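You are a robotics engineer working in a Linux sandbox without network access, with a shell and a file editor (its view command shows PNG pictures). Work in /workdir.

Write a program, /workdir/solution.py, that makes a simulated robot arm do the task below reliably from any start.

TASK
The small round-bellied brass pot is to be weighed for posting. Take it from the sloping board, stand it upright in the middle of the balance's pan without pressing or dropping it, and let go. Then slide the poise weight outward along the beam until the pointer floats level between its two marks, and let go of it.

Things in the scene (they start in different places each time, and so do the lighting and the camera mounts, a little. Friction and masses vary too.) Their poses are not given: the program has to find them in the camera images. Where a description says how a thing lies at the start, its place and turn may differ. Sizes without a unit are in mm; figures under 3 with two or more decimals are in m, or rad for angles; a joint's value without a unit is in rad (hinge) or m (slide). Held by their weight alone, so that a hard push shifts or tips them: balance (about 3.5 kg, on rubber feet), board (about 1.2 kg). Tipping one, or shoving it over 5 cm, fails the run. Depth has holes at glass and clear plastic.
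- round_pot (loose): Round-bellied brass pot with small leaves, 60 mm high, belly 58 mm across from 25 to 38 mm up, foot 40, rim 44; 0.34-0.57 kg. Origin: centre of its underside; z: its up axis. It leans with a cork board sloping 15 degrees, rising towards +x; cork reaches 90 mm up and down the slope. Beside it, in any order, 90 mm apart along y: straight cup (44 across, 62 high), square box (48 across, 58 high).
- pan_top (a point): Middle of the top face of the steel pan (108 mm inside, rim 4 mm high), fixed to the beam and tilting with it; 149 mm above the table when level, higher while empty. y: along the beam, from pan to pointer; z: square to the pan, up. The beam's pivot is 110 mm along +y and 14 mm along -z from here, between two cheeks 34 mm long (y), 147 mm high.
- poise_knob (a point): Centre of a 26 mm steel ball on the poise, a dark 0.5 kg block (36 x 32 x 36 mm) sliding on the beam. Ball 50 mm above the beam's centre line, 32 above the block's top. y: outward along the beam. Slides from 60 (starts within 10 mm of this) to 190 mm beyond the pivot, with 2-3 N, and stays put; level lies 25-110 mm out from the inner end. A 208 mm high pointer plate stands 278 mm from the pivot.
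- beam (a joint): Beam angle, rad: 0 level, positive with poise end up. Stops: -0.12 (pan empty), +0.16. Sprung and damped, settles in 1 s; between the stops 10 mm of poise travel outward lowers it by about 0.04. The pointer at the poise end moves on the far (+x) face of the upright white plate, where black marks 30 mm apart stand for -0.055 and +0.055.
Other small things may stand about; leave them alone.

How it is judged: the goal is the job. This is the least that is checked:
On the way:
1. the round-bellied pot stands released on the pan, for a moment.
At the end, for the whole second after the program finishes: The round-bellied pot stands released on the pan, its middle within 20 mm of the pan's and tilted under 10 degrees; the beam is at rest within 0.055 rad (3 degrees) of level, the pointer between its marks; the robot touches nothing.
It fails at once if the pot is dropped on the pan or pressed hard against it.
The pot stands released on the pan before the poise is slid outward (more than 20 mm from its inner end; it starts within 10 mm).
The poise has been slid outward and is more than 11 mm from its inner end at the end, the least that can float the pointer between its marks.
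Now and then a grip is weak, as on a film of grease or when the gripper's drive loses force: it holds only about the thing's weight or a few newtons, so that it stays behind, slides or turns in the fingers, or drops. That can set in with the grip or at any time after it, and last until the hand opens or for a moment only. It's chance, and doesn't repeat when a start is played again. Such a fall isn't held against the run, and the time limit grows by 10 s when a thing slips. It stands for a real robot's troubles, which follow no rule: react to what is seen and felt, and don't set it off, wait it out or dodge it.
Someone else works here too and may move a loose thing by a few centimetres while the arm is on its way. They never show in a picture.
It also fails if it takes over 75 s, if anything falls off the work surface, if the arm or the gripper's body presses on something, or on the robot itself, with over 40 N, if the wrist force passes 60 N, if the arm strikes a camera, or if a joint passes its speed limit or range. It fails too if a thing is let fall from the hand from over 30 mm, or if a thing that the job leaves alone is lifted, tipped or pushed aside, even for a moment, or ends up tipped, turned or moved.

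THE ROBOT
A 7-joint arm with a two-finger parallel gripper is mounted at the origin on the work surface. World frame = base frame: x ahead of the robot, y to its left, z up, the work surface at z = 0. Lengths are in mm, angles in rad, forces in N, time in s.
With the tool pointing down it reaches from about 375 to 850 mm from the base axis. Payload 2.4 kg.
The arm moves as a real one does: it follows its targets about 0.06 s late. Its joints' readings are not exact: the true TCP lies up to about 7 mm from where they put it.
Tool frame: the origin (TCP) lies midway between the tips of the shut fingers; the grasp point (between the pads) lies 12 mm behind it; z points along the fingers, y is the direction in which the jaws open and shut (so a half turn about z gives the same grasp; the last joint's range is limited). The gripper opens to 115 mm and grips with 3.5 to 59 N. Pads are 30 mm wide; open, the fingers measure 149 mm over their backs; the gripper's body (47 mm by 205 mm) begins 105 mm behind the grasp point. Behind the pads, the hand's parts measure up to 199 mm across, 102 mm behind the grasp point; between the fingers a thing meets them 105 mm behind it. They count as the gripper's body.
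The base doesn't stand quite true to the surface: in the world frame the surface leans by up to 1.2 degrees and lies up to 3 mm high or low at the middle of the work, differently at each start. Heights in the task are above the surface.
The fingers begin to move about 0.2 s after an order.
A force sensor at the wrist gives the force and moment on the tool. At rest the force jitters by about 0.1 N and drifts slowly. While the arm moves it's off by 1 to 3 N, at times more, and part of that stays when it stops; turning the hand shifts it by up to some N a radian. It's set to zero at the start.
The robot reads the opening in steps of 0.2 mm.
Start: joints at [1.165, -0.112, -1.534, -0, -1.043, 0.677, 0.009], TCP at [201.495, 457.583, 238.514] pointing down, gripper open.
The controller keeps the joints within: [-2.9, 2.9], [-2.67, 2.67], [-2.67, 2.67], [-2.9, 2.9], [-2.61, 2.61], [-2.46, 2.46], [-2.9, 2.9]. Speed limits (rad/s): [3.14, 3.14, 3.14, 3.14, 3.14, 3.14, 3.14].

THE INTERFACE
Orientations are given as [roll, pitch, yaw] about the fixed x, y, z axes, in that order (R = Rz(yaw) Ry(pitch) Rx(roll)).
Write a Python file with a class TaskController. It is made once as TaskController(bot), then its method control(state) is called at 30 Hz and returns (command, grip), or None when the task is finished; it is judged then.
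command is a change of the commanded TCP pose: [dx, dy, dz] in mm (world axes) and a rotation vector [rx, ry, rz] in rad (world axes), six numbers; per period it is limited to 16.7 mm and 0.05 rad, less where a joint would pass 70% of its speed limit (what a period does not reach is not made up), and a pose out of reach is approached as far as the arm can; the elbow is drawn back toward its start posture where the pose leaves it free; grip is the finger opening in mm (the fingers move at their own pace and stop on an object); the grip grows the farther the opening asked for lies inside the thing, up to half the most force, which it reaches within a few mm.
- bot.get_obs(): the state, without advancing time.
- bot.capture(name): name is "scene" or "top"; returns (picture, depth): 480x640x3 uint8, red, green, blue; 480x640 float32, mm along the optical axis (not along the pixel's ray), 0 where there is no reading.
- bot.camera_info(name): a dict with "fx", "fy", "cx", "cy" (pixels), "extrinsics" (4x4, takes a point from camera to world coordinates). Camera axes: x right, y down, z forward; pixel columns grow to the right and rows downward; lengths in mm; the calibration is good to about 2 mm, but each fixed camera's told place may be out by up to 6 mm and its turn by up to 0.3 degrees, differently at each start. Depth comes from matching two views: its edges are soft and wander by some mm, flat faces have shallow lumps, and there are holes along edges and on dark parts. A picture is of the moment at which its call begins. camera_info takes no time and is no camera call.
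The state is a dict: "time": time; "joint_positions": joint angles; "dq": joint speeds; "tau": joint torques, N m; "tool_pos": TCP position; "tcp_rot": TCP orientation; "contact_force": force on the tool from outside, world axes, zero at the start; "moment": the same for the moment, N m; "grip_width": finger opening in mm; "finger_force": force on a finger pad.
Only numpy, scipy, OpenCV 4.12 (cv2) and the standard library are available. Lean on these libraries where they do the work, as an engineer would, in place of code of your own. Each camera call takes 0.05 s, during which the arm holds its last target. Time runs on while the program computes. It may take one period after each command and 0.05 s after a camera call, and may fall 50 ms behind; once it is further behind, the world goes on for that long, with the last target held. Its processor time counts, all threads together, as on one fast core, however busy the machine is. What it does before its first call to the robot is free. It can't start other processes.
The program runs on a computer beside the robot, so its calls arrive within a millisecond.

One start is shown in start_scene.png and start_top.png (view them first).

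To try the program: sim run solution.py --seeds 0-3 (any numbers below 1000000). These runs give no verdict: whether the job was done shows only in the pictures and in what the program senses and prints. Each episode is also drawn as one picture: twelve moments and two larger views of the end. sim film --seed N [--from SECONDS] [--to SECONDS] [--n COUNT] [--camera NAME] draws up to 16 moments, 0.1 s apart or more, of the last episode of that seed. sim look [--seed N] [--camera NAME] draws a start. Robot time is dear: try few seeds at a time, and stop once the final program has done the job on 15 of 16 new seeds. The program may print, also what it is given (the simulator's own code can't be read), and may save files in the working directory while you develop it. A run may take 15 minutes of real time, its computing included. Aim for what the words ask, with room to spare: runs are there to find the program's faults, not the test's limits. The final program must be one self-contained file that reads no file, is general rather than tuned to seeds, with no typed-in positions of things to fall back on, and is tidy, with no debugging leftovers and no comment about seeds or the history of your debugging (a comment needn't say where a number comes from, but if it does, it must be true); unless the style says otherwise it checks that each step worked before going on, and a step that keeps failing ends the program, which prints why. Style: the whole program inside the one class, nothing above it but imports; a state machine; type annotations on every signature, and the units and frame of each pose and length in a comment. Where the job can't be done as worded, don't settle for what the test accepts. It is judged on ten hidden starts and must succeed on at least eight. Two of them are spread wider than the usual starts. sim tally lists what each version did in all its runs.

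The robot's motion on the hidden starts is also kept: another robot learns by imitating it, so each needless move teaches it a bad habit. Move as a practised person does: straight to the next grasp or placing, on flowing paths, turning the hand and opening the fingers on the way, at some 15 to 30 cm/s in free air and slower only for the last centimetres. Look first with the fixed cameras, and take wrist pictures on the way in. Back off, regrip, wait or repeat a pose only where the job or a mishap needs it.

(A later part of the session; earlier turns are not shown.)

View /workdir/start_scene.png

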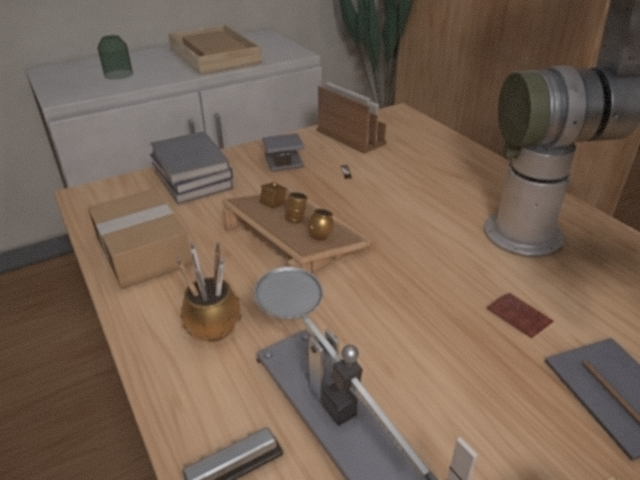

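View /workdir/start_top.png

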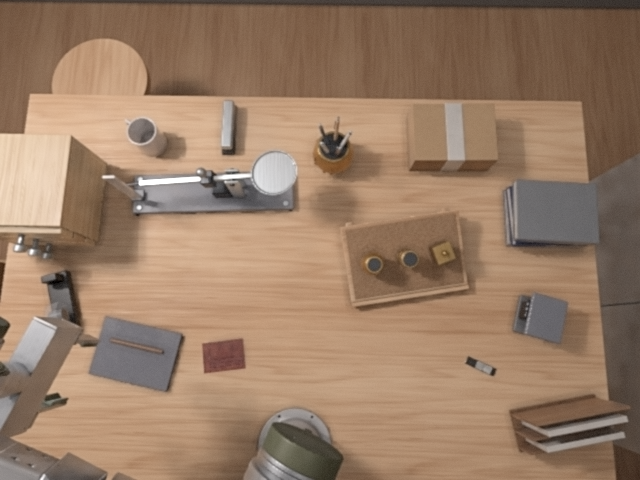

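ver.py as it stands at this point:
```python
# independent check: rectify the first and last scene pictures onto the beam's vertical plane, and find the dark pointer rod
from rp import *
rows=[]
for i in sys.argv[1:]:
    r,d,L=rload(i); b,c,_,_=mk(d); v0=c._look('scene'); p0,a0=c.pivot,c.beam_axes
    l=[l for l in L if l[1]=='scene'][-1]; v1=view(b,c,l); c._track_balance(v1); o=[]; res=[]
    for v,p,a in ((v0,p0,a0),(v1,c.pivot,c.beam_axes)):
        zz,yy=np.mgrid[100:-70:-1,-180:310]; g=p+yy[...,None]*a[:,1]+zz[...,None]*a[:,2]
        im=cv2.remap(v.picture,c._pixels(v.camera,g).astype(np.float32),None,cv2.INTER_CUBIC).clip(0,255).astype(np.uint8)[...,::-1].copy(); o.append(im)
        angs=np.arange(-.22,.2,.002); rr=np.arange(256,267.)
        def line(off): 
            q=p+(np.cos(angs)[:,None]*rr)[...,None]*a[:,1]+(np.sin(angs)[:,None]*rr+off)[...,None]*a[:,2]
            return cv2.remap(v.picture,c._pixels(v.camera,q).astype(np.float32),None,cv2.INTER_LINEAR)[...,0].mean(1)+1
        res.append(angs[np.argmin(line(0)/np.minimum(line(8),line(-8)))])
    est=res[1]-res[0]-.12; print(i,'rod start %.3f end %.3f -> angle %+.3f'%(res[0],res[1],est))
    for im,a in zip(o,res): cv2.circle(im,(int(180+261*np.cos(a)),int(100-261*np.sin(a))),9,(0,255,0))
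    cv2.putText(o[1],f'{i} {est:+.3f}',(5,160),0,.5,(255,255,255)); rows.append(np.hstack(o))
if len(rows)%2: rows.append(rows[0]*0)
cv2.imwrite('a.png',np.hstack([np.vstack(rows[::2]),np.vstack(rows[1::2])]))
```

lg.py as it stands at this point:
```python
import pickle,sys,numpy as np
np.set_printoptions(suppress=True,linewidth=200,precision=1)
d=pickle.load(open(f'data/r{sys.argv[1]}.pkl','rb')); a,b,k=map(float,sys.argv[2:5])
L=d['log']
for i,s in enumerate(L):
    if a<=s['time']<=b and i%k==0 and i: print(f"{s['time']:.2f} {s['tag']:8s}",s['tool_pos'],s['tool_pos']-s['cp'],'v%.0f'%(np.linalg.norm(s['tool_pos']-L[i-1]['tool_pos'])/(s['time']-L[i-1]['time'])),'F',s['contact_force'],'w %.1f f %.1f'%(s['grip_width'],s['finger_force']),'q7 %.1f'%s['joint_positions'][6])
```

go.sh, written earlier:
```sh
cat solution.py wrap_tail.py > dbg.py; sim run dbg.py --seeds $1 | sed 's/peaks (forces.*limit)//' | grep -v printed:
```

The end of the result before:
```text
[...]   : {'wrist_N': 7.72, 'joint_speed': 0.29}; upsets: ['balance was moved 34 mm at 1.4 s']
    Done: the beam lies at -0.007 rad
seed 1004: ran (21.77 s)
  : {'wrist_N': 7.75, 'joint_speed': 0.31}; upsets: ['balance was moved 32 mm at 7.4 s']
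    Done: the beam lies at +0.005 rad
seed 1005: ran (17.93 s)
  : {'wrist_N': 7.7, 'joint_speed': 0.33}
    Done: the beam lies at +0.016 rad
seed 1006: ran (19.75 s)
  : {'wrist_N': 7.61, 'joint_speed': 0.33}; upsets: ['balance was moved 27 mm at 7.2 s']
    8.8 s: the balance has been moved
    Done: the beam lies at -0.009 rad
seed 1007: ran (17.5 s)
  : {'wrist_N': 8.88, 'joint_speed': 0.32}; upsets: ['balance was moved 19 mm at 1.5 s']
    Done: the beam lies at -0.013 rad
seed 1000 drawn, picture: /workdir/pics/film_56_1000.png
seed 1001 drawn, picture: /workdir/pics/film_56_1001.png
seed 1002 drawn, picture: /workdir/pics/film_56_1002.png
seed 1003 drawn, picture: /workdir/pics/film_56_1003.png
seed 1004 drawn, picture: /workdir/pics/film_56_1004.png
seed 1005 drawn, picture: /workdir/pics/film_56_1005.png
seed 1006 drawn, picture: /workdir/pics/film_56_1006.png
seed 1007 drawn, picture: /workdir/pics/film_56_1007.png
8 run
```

```bash
cd /workdir; python3 ver.py 49674 65917; cp a.png chk.png; sim run solution.py --seeds 1008-1015 | sed 's/peaks (forces.*limit)//' | grep -v 'printed:\|drawn'
python3 - <<'E'
import cv2,glob,numpy as np
o=[]
for s in range(1000,1016):
    im=cv2.imread(sorted(glob.glob(f'pics/film_*_{s}.png'))[-1])[675+170:,600+170:600+530]
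    im=cv2.resize(im,None,fx=1.35,fy=1.35,interpolation=cv2.INTER_CUBIC); cv2.putText(im,str(s),(5,370),0,.7,(0,255,255),2); o.append(im)
cv2.imwrite('b.png',np.vstack([np.hstack(o[i:i+4]) for i in range(0,16,4)]))
E
```

View /workdir/chk.png

View /workdir/b.png

```text
49674 rod start 0.194 end 0.090 -> angle -0.224
65917 rod start -0.126 end -0.016 -> angle -0.010
seed 1008: ran (23.3 s)
  : {'wrist_N': 25.02, 'joint_speed': 0.3}; upsets: ['balance was moved 19 mm at 1.5 s']
    5.4 s: the grip is weak
    Done: the beam lies at +0.000 rad
seed 1009: ran (17.92 s, 0.05 s of it while the program computed)
  : {'wrist_N': 7.12, 'joint_speed': 0.33}; upsets: ['balance was moved 32 mm at 7.7 s']
    Done: the beam lies at -0.004 rad
seed 1010: ran (18.58 s)
  : {'wrist_N': 11.14, 'joint_speed': 0.31}
    Done: the beam lies at -0.003 rad
seed 1011: ran (22.67 s)
  : {'wrist_N': 7.36, 'joint_speed': 0.33}; upsets: ['balance was moved 32 mm at 8.7 s']
    10.2 s: the balance has been moved
    Done: the beam lies at -0.001 rad
seed 1012: ran (18.3 s)
  : {'wrist_N': 8.01, 'joint_speed': 0.3}
    Done: the beam lies at -0.006 rad
seed 1013: ran (21.43 s)
  : {'wrist_N': 6.9, 'joint_speed': 0.34}; upsets: ['balance was moved 30 mm at 7.5 s']
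    9.2 s: the balance has been moved
    Done: the beam lies at -0.003 rad
seed 1014: ran (18.63 s)
  : {'wrist_N': 7.35, 'joint_speed': 0.32}
    Done: the beam lies at -0.007 rad
seed 1015: ran (18.83 s)
  : {'wrist_N': 9.38, 'joint_speed': 0.3}; upsets: ['balance was moved 29 mm at 8.8 s']
    Done: the beam lies at +0.023 rad
8 run
```

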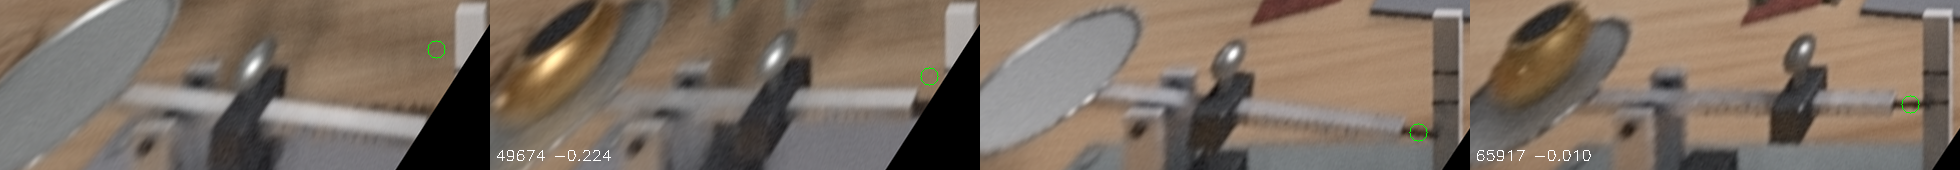

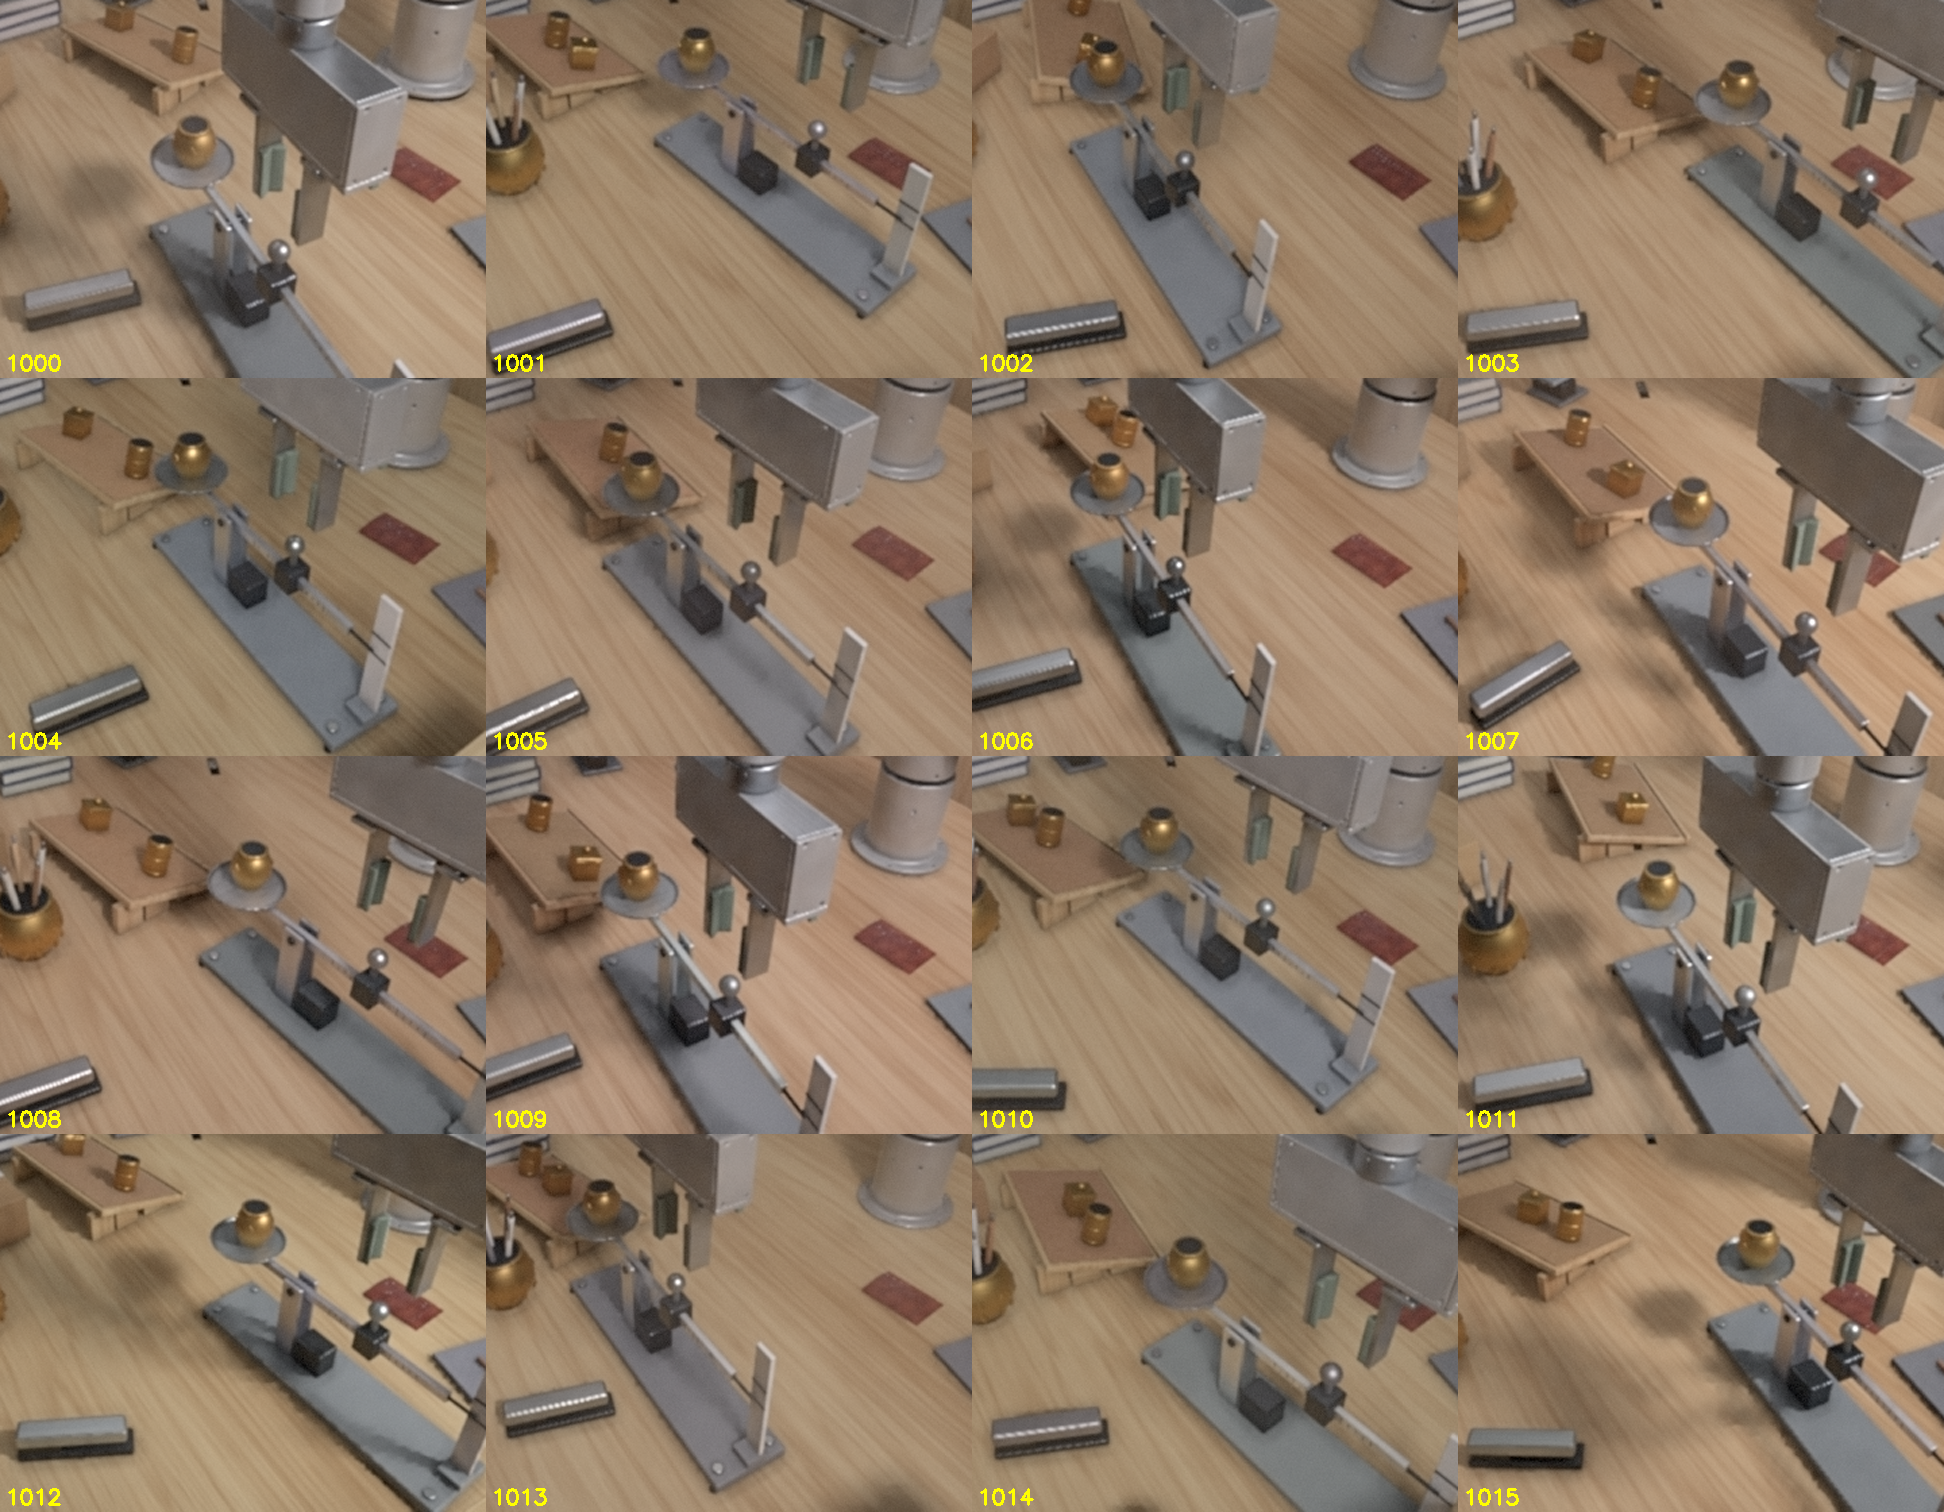

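```bash
cd /workdir; sim film --seed 1008 --from 4.8 --to 9.3 --n 16 --camera scene; cp $(ls -t pics/part_* | head -1) a.png; sim tally solution.py | tail -8
```

View /workdir/a.png

```text
picture: /workdir/pics/part_1_1008.png
version 2, ex.py: 1 runs, on seeds 0; peak wrist force 10 N, highest fall 0 mm, largest shift of a thing to be left alone 0 mm
version 3, dbg.py: 4 runs, on seeds 0-3; peak wrist force 37 N, highest fall 2 mm, largest shift of a thing to be left alone 0 mm
version 4, dbg.py: 8 runs, on seeds 2-9; peak wrist force 9 N, highest fall 0 mm, largest shift of a thing to be left alone 0 mm
version 5, dbg.py: 12 runs, on seeds 10-21; peak wrist force 8 N, highest fall 0 mm, largest shift of a thing to be left alone 0 mm
version 6, dbgf.py: 5 runs, on seeds 10-11,14-15,21; peak wrist force 26 N, highest fall 184 mm, largest shift of a thing to be left alone 1 mm
version 7, dbgf.py: 4 runs, on seeds 11-12,17,19; peak wrist force 8 N, highest fall 0 mm, largest shift of a thing to be left alone 0 mm
version 8, dbgf.py: 2 runs, on seeds 12,19; peak wrist force 8 N, highest fall 0 mm, largest shift of a thing to be left alone 0 mm
version 9, solution.py as it stands: 16 runs, on seeds 1000-1015; peak wrist force 25 N, highest fall 0 mm, largest shift of a thing to be left alone 1 mm
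```

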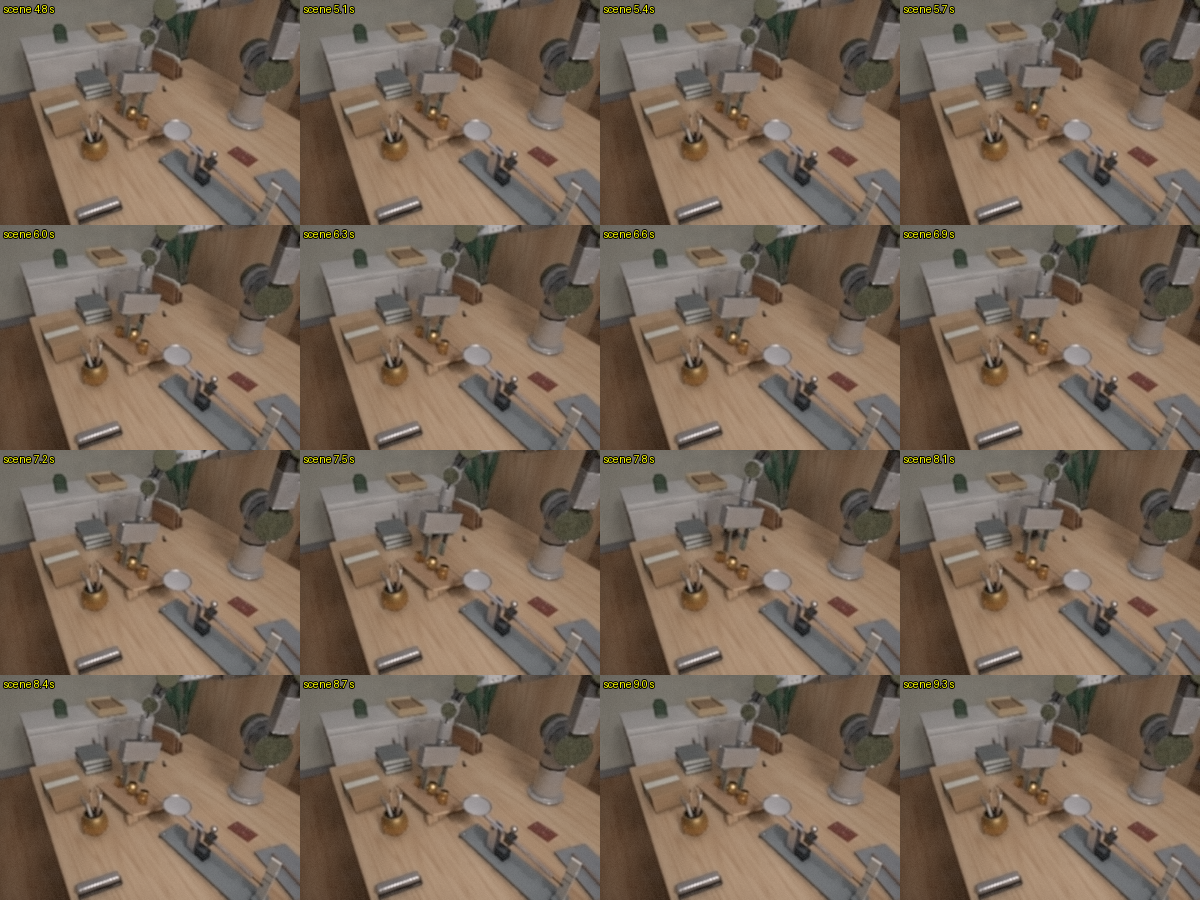

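```bash
cd /workdir; bash go.sh 1008 | tee o2.txt | grep -v drawn; python3 lg.py $(grep -o 'id [0-9]*' o2.txt | cut -c4-) 4.9 7.2 2 | cut -c1-110
```

```text
seed 1008: ran (17.17 s)
  : {'wrist_N': 7.33, 'joint_speed': 0.3}; upsets: ['balance was moved 19 mm at 1.5 s']
      track 3.0 True [ 0.  -0.2 -0. ] hand [ 4.5 10.3 -1.1]
      track 3.6 True [0.1 0.2 0. ] hand [ 1.6  7.7 -0.4]
      track 4.7 True [ 0.1 -0.6 -0. ] hand [ 2.7  6.8 -0.6]
      pan to_poise True s=70 ang [0.161] [-2.7  4.9  0.8] hand [ 1.5  7.7 -1.5]
      slide from 70 W 3.80
      pan read True s=120 ang [0.004, -0.0] [-4.1  4.   0. ] [-8.2 -1.2 -0. ] hand [ 1.5  7.7 -1.5]
      pan withdraw True s=120 ang [0.005, -0.004] [-3.8  3.9  0. ] [-7.7 -1.4 -0. ] hand [ 1.2  6.5 -1.3]
    Done: the beam lies at +0.000 rad
      id 36689  survey@0.0 reach@0.0 grip@4.6 carry@5.2 set_down@7.8 to_poise@9.9 slide@12.2 read@13.8 withdraw@15.0
1 run
4.95 grip     [ 545.  -229.5   65. ] [-0.   0.1 -0.6] v15 F [ 0.3 -2.8 -0.2] w 82.5 f 0.0 q7 0.8
5.02 grip     [ 545.1 -229.7   65.3] [ 0.1 -0.1 -0.4] v2 F [ 0.4 -3.  -0.1] w 74.6 f 0.0 q7 0.8
5.08 grip     [ 544.7 -229.3   64.8] [-0.3  0.2 -0.9] v11 F [ 0.4 -2.8 -0.2] w 66.3 f 0.0 q7 0.8
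5.15 grip     [ 545.1 -229.6   65.2] [ 0.1  0.  -0.5] v10 F [ 1.3 -3.9 -0.5] w 58.1 f 1.8 q7 0.8
5.22 carry    [ 544.6 -229.6   65. ] [ 0.   0.1 -2.1] v2 F [-0.5 -3.   0.3] w 57.4 f 29.5 q7 0.8
5.28 carry    [ 544.6 -229.5   65. ] [ 1.2  0.4 -6.2] v0 F [-0.8 -3.6  0.4] w 57.4 f 29.5 q7 0.8
5.35 carry    [ 543.9 -229.    65.3] [  2.5   1.4 -12.8] v28 F [ 2.1 -4.  -5.8] w 57.4 f 29.5 q7 0.8
5.42 carry    [ 540.3 -226.    68.9] [  1.4   4.9 -19. ] v105 F [-0.3 -2.6 -6.5] w 57.4 f 29.5 q7 0.8
5.48 carry    [ 536.9 -224.8   77.4] [ -0.1   6.5 -23.4] v152 F [-0.7 -3.  -6.5] w 57.4 f 29.5 q7 0.8
5.55 carry    [ 535.7 -226.1   91. ] [ -1.    5.3 -25.6] v225 F [ 0.4 -3.  -5.6] w 57.4 f 29.5 q7 0.8
5.62 carry    [ 536.1 -228.2  108.5] [ -0.5   3.1 -26.1] v275 F [ 0.2 -3.8 -5.1] w 57.4 f 29.5 q7 0.8
5.68 carry    [ 537.1 -229.8  128. ] [  0.5   0.9 -24.6] v298 F [ 0.3 -3.1 -4.2] w 57.4 f 29.5 q7 0.8
5.75 carry    [ 537.2 -232.1  147.4] [  1.2  -4.5 -22.8] v289 F [ 0.4 -3.7 -4.2] w 57.4 f 29.5 q7 0.8
5.82 carry    [ 536.8 -232.1  165.5] [  1.9 -10.9 -21.3] v268 F [-0.3 -5.8 -3.2] w 57.4 f 29.5 q7 0.8
5.88 carry    [ 535.8 -227.2  182.6] [  2.6 -15.4 -17.6] v269 F [ 0.6 -4.1 -3.1] w 57.4 f 29.5 q7 0.9
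5.95 carry    [ 534.8 -219.2  198.2] [  3.9 -19.9 -12.4] v260 F [ 0.6 -5.  -2.2] w 57.4 f 29.5 q7 0.9
6.02 carry    [ 533.5 -208.3  210.4] [  5.5 -24.7  -7.4] v245 F [ 0.3 -5.7 -2.2] w 57.4 f 29.5 q7 0.9
6.08 carry    [ 530.7 -193.7  218.8] [  5.8 -27.3  -2.9] v263 F [ 0.1 -4.8 -3.4] w 57.4 f 29.5 q7 1.0
6.15 carry    [ 527.6 -175.8  224.1] [  5.9 -27.1   1.2] v288 F [ 0.5 -4.1 -2.4] w 57.4 f 29.5 q7 1.0
6.22 carry    [ 524.7 -157.4  226.6] [  6.2 -26.5   3.6] v278 F [ 0.8 -2.7 -4. ] w 57.4 f 29.5 q7 1.0
6.28 carry    [ 521.8 -139.4  227.4] [  6.5 -26.2   4.4] v272 F [-0.3 -3.6 -4.1] w 57.4 f 29.5 q7 1.1
6.35 carry    [ 519.2 -121.5  227.6] [  7.1 -26.    4.6] v272 F [ 0.4 -3.5 -3.2] w 57.4 f 29.5 q7 1.1
6.42 carry    [ 515.7 -103.4  226.6] [  6.7 -25.2   3.6] v279 F [ 0.7 -3.3 -3.6] w 57.4 f 29.5 q7 1.2
6.48 carry    [511.4 -85.2 225.2] [  5.3 -23.    2.2] v281 F [ 1.4 -1.2 -5.9] w 57.4 f 29.5 q7 1.2
6.55 carry    [508.2 -68.1 225.6] [  4.8 -20.7   2.7] v253 F [ 0.2 -2.  -4.8] w 57.4 f 29.5 q7 1.3
6.62 carry    [506.5 -52.9 227.2] [  5.6 -19.1   4.3] v224 F [ 1.2 -2.3 -4.1] w 57.4 f 29.5 q7 1.3
6.68 carry    [504.6 -38.9 228.2] [  5.9 -17.7   5.3] v211 F [ 1.3 -2.9 -4.3] w 57.4 f 29.5 q7 1.3
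6.75 carry    [502.2 -25.8 228.2] [  5.6 -16.2   5.3] v196 F [ 0.2 -3.  -4.4] w 57.4 f 29.5 q7 1.4
6.82 carry    [499.8 -13.8 228. ] [  5.2 -14.9   5. ] v180 F [ 0.1 -1.7 -3.3] w 57.4 f 29.5 q7 1.4
6.88 carry    [497.8  -2.7 227.9] [  5.  -13.8   4.9] v165 F [ 0.4 -2.6 -4.3] w 57.4 f 29.5 q7 1.4
6.95 carry    [496.1   7.6 227.9] [  5.  -12.7   5. ] v153 F [ 1.7 -2.1 -4.4] w 57.4 f 29.5 q7 1.4
7.07 carry    [493.9  18.3 227.6] [  4.1 -10.2   4.4] v14 F [ 0.2 -3.5 -4.4] w 57.4 f 29.5 q7 1.5
7.13 carry    [492.3  22.3 226.4] [  3.7 -13.8   3. ] v118 F [ 0.9 -5.7 -4.5] w 57.4 f 29.5 q7 1.5
7.20 carry    [490.   32.9 225.4] [  2.5 -10.2   2.5] v145 F [ 0.2 -1.  -4.4] w 57.4 f 29.5 q7 1.5
```

```bash
cd /workdir; python3 - <<'E'
import ast,re
s=open('solution.py').read(); t=ast.parse(s)
print([type(n).__name__ for n in t.body], len(s.splitlines()))
for f in ast.walk(t):
    if isinstance(f,ast.FunctionDef):
        if f.returns is None or any(a.annotation is None and a.arg!='self' for a in f.args.args): print('unannotated',f.name)
        if len(re.findall(r'\b'+f.name+r'\b',s))<2: print('unused?',f.name)
for n in set(re.findall(r'\b[A-Z][A-Z_]{3,}\b',s))|{'Callable','Any','optimize','Counter'}:
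    if s.count(n)<2: print('once',n)
print(re.findall(r'dbg|seed|open\(|pickle',s))
E
mkdir -p dev; mv cap.py ex.py per.py p2.py v.py rec.py lib.py off.py rp.py ver.py lg.py scan.py ed.py *_tail.py dbg*.py *.sh o?.txt a.png b.png chk.png m_*.png dev/; rm -rf data __pycache__; ls; sim tally solution.py | tail -2
```

```text
['ImportFrom', 'ImportFrom', 'ImportFrom', 'Import', 'Import', 'ImportFrom', 'ImportFrom', 'ClassDef'] 915
unused? __init__
unused? control
once INTER_NEAREST
once MORPH_OPEN
once TM_CCOEFF_NORMED
once MORPH_ELLIPSE
[]
dev
pics
solution.py
start_scene.png
start_top.png
version 9, solution.py as it stands: 16 runs, on seeds 1000-1015; peak wrist force 25 N, highest fall 0 mm, largest shift of a thing to be left alone 1 mm
version 10, dbg.py: 1 runs, on seeds 1008; peak wrist force 7 N, highest fall 0 mm, largest shift of a thing to be left alone 0 mm
```

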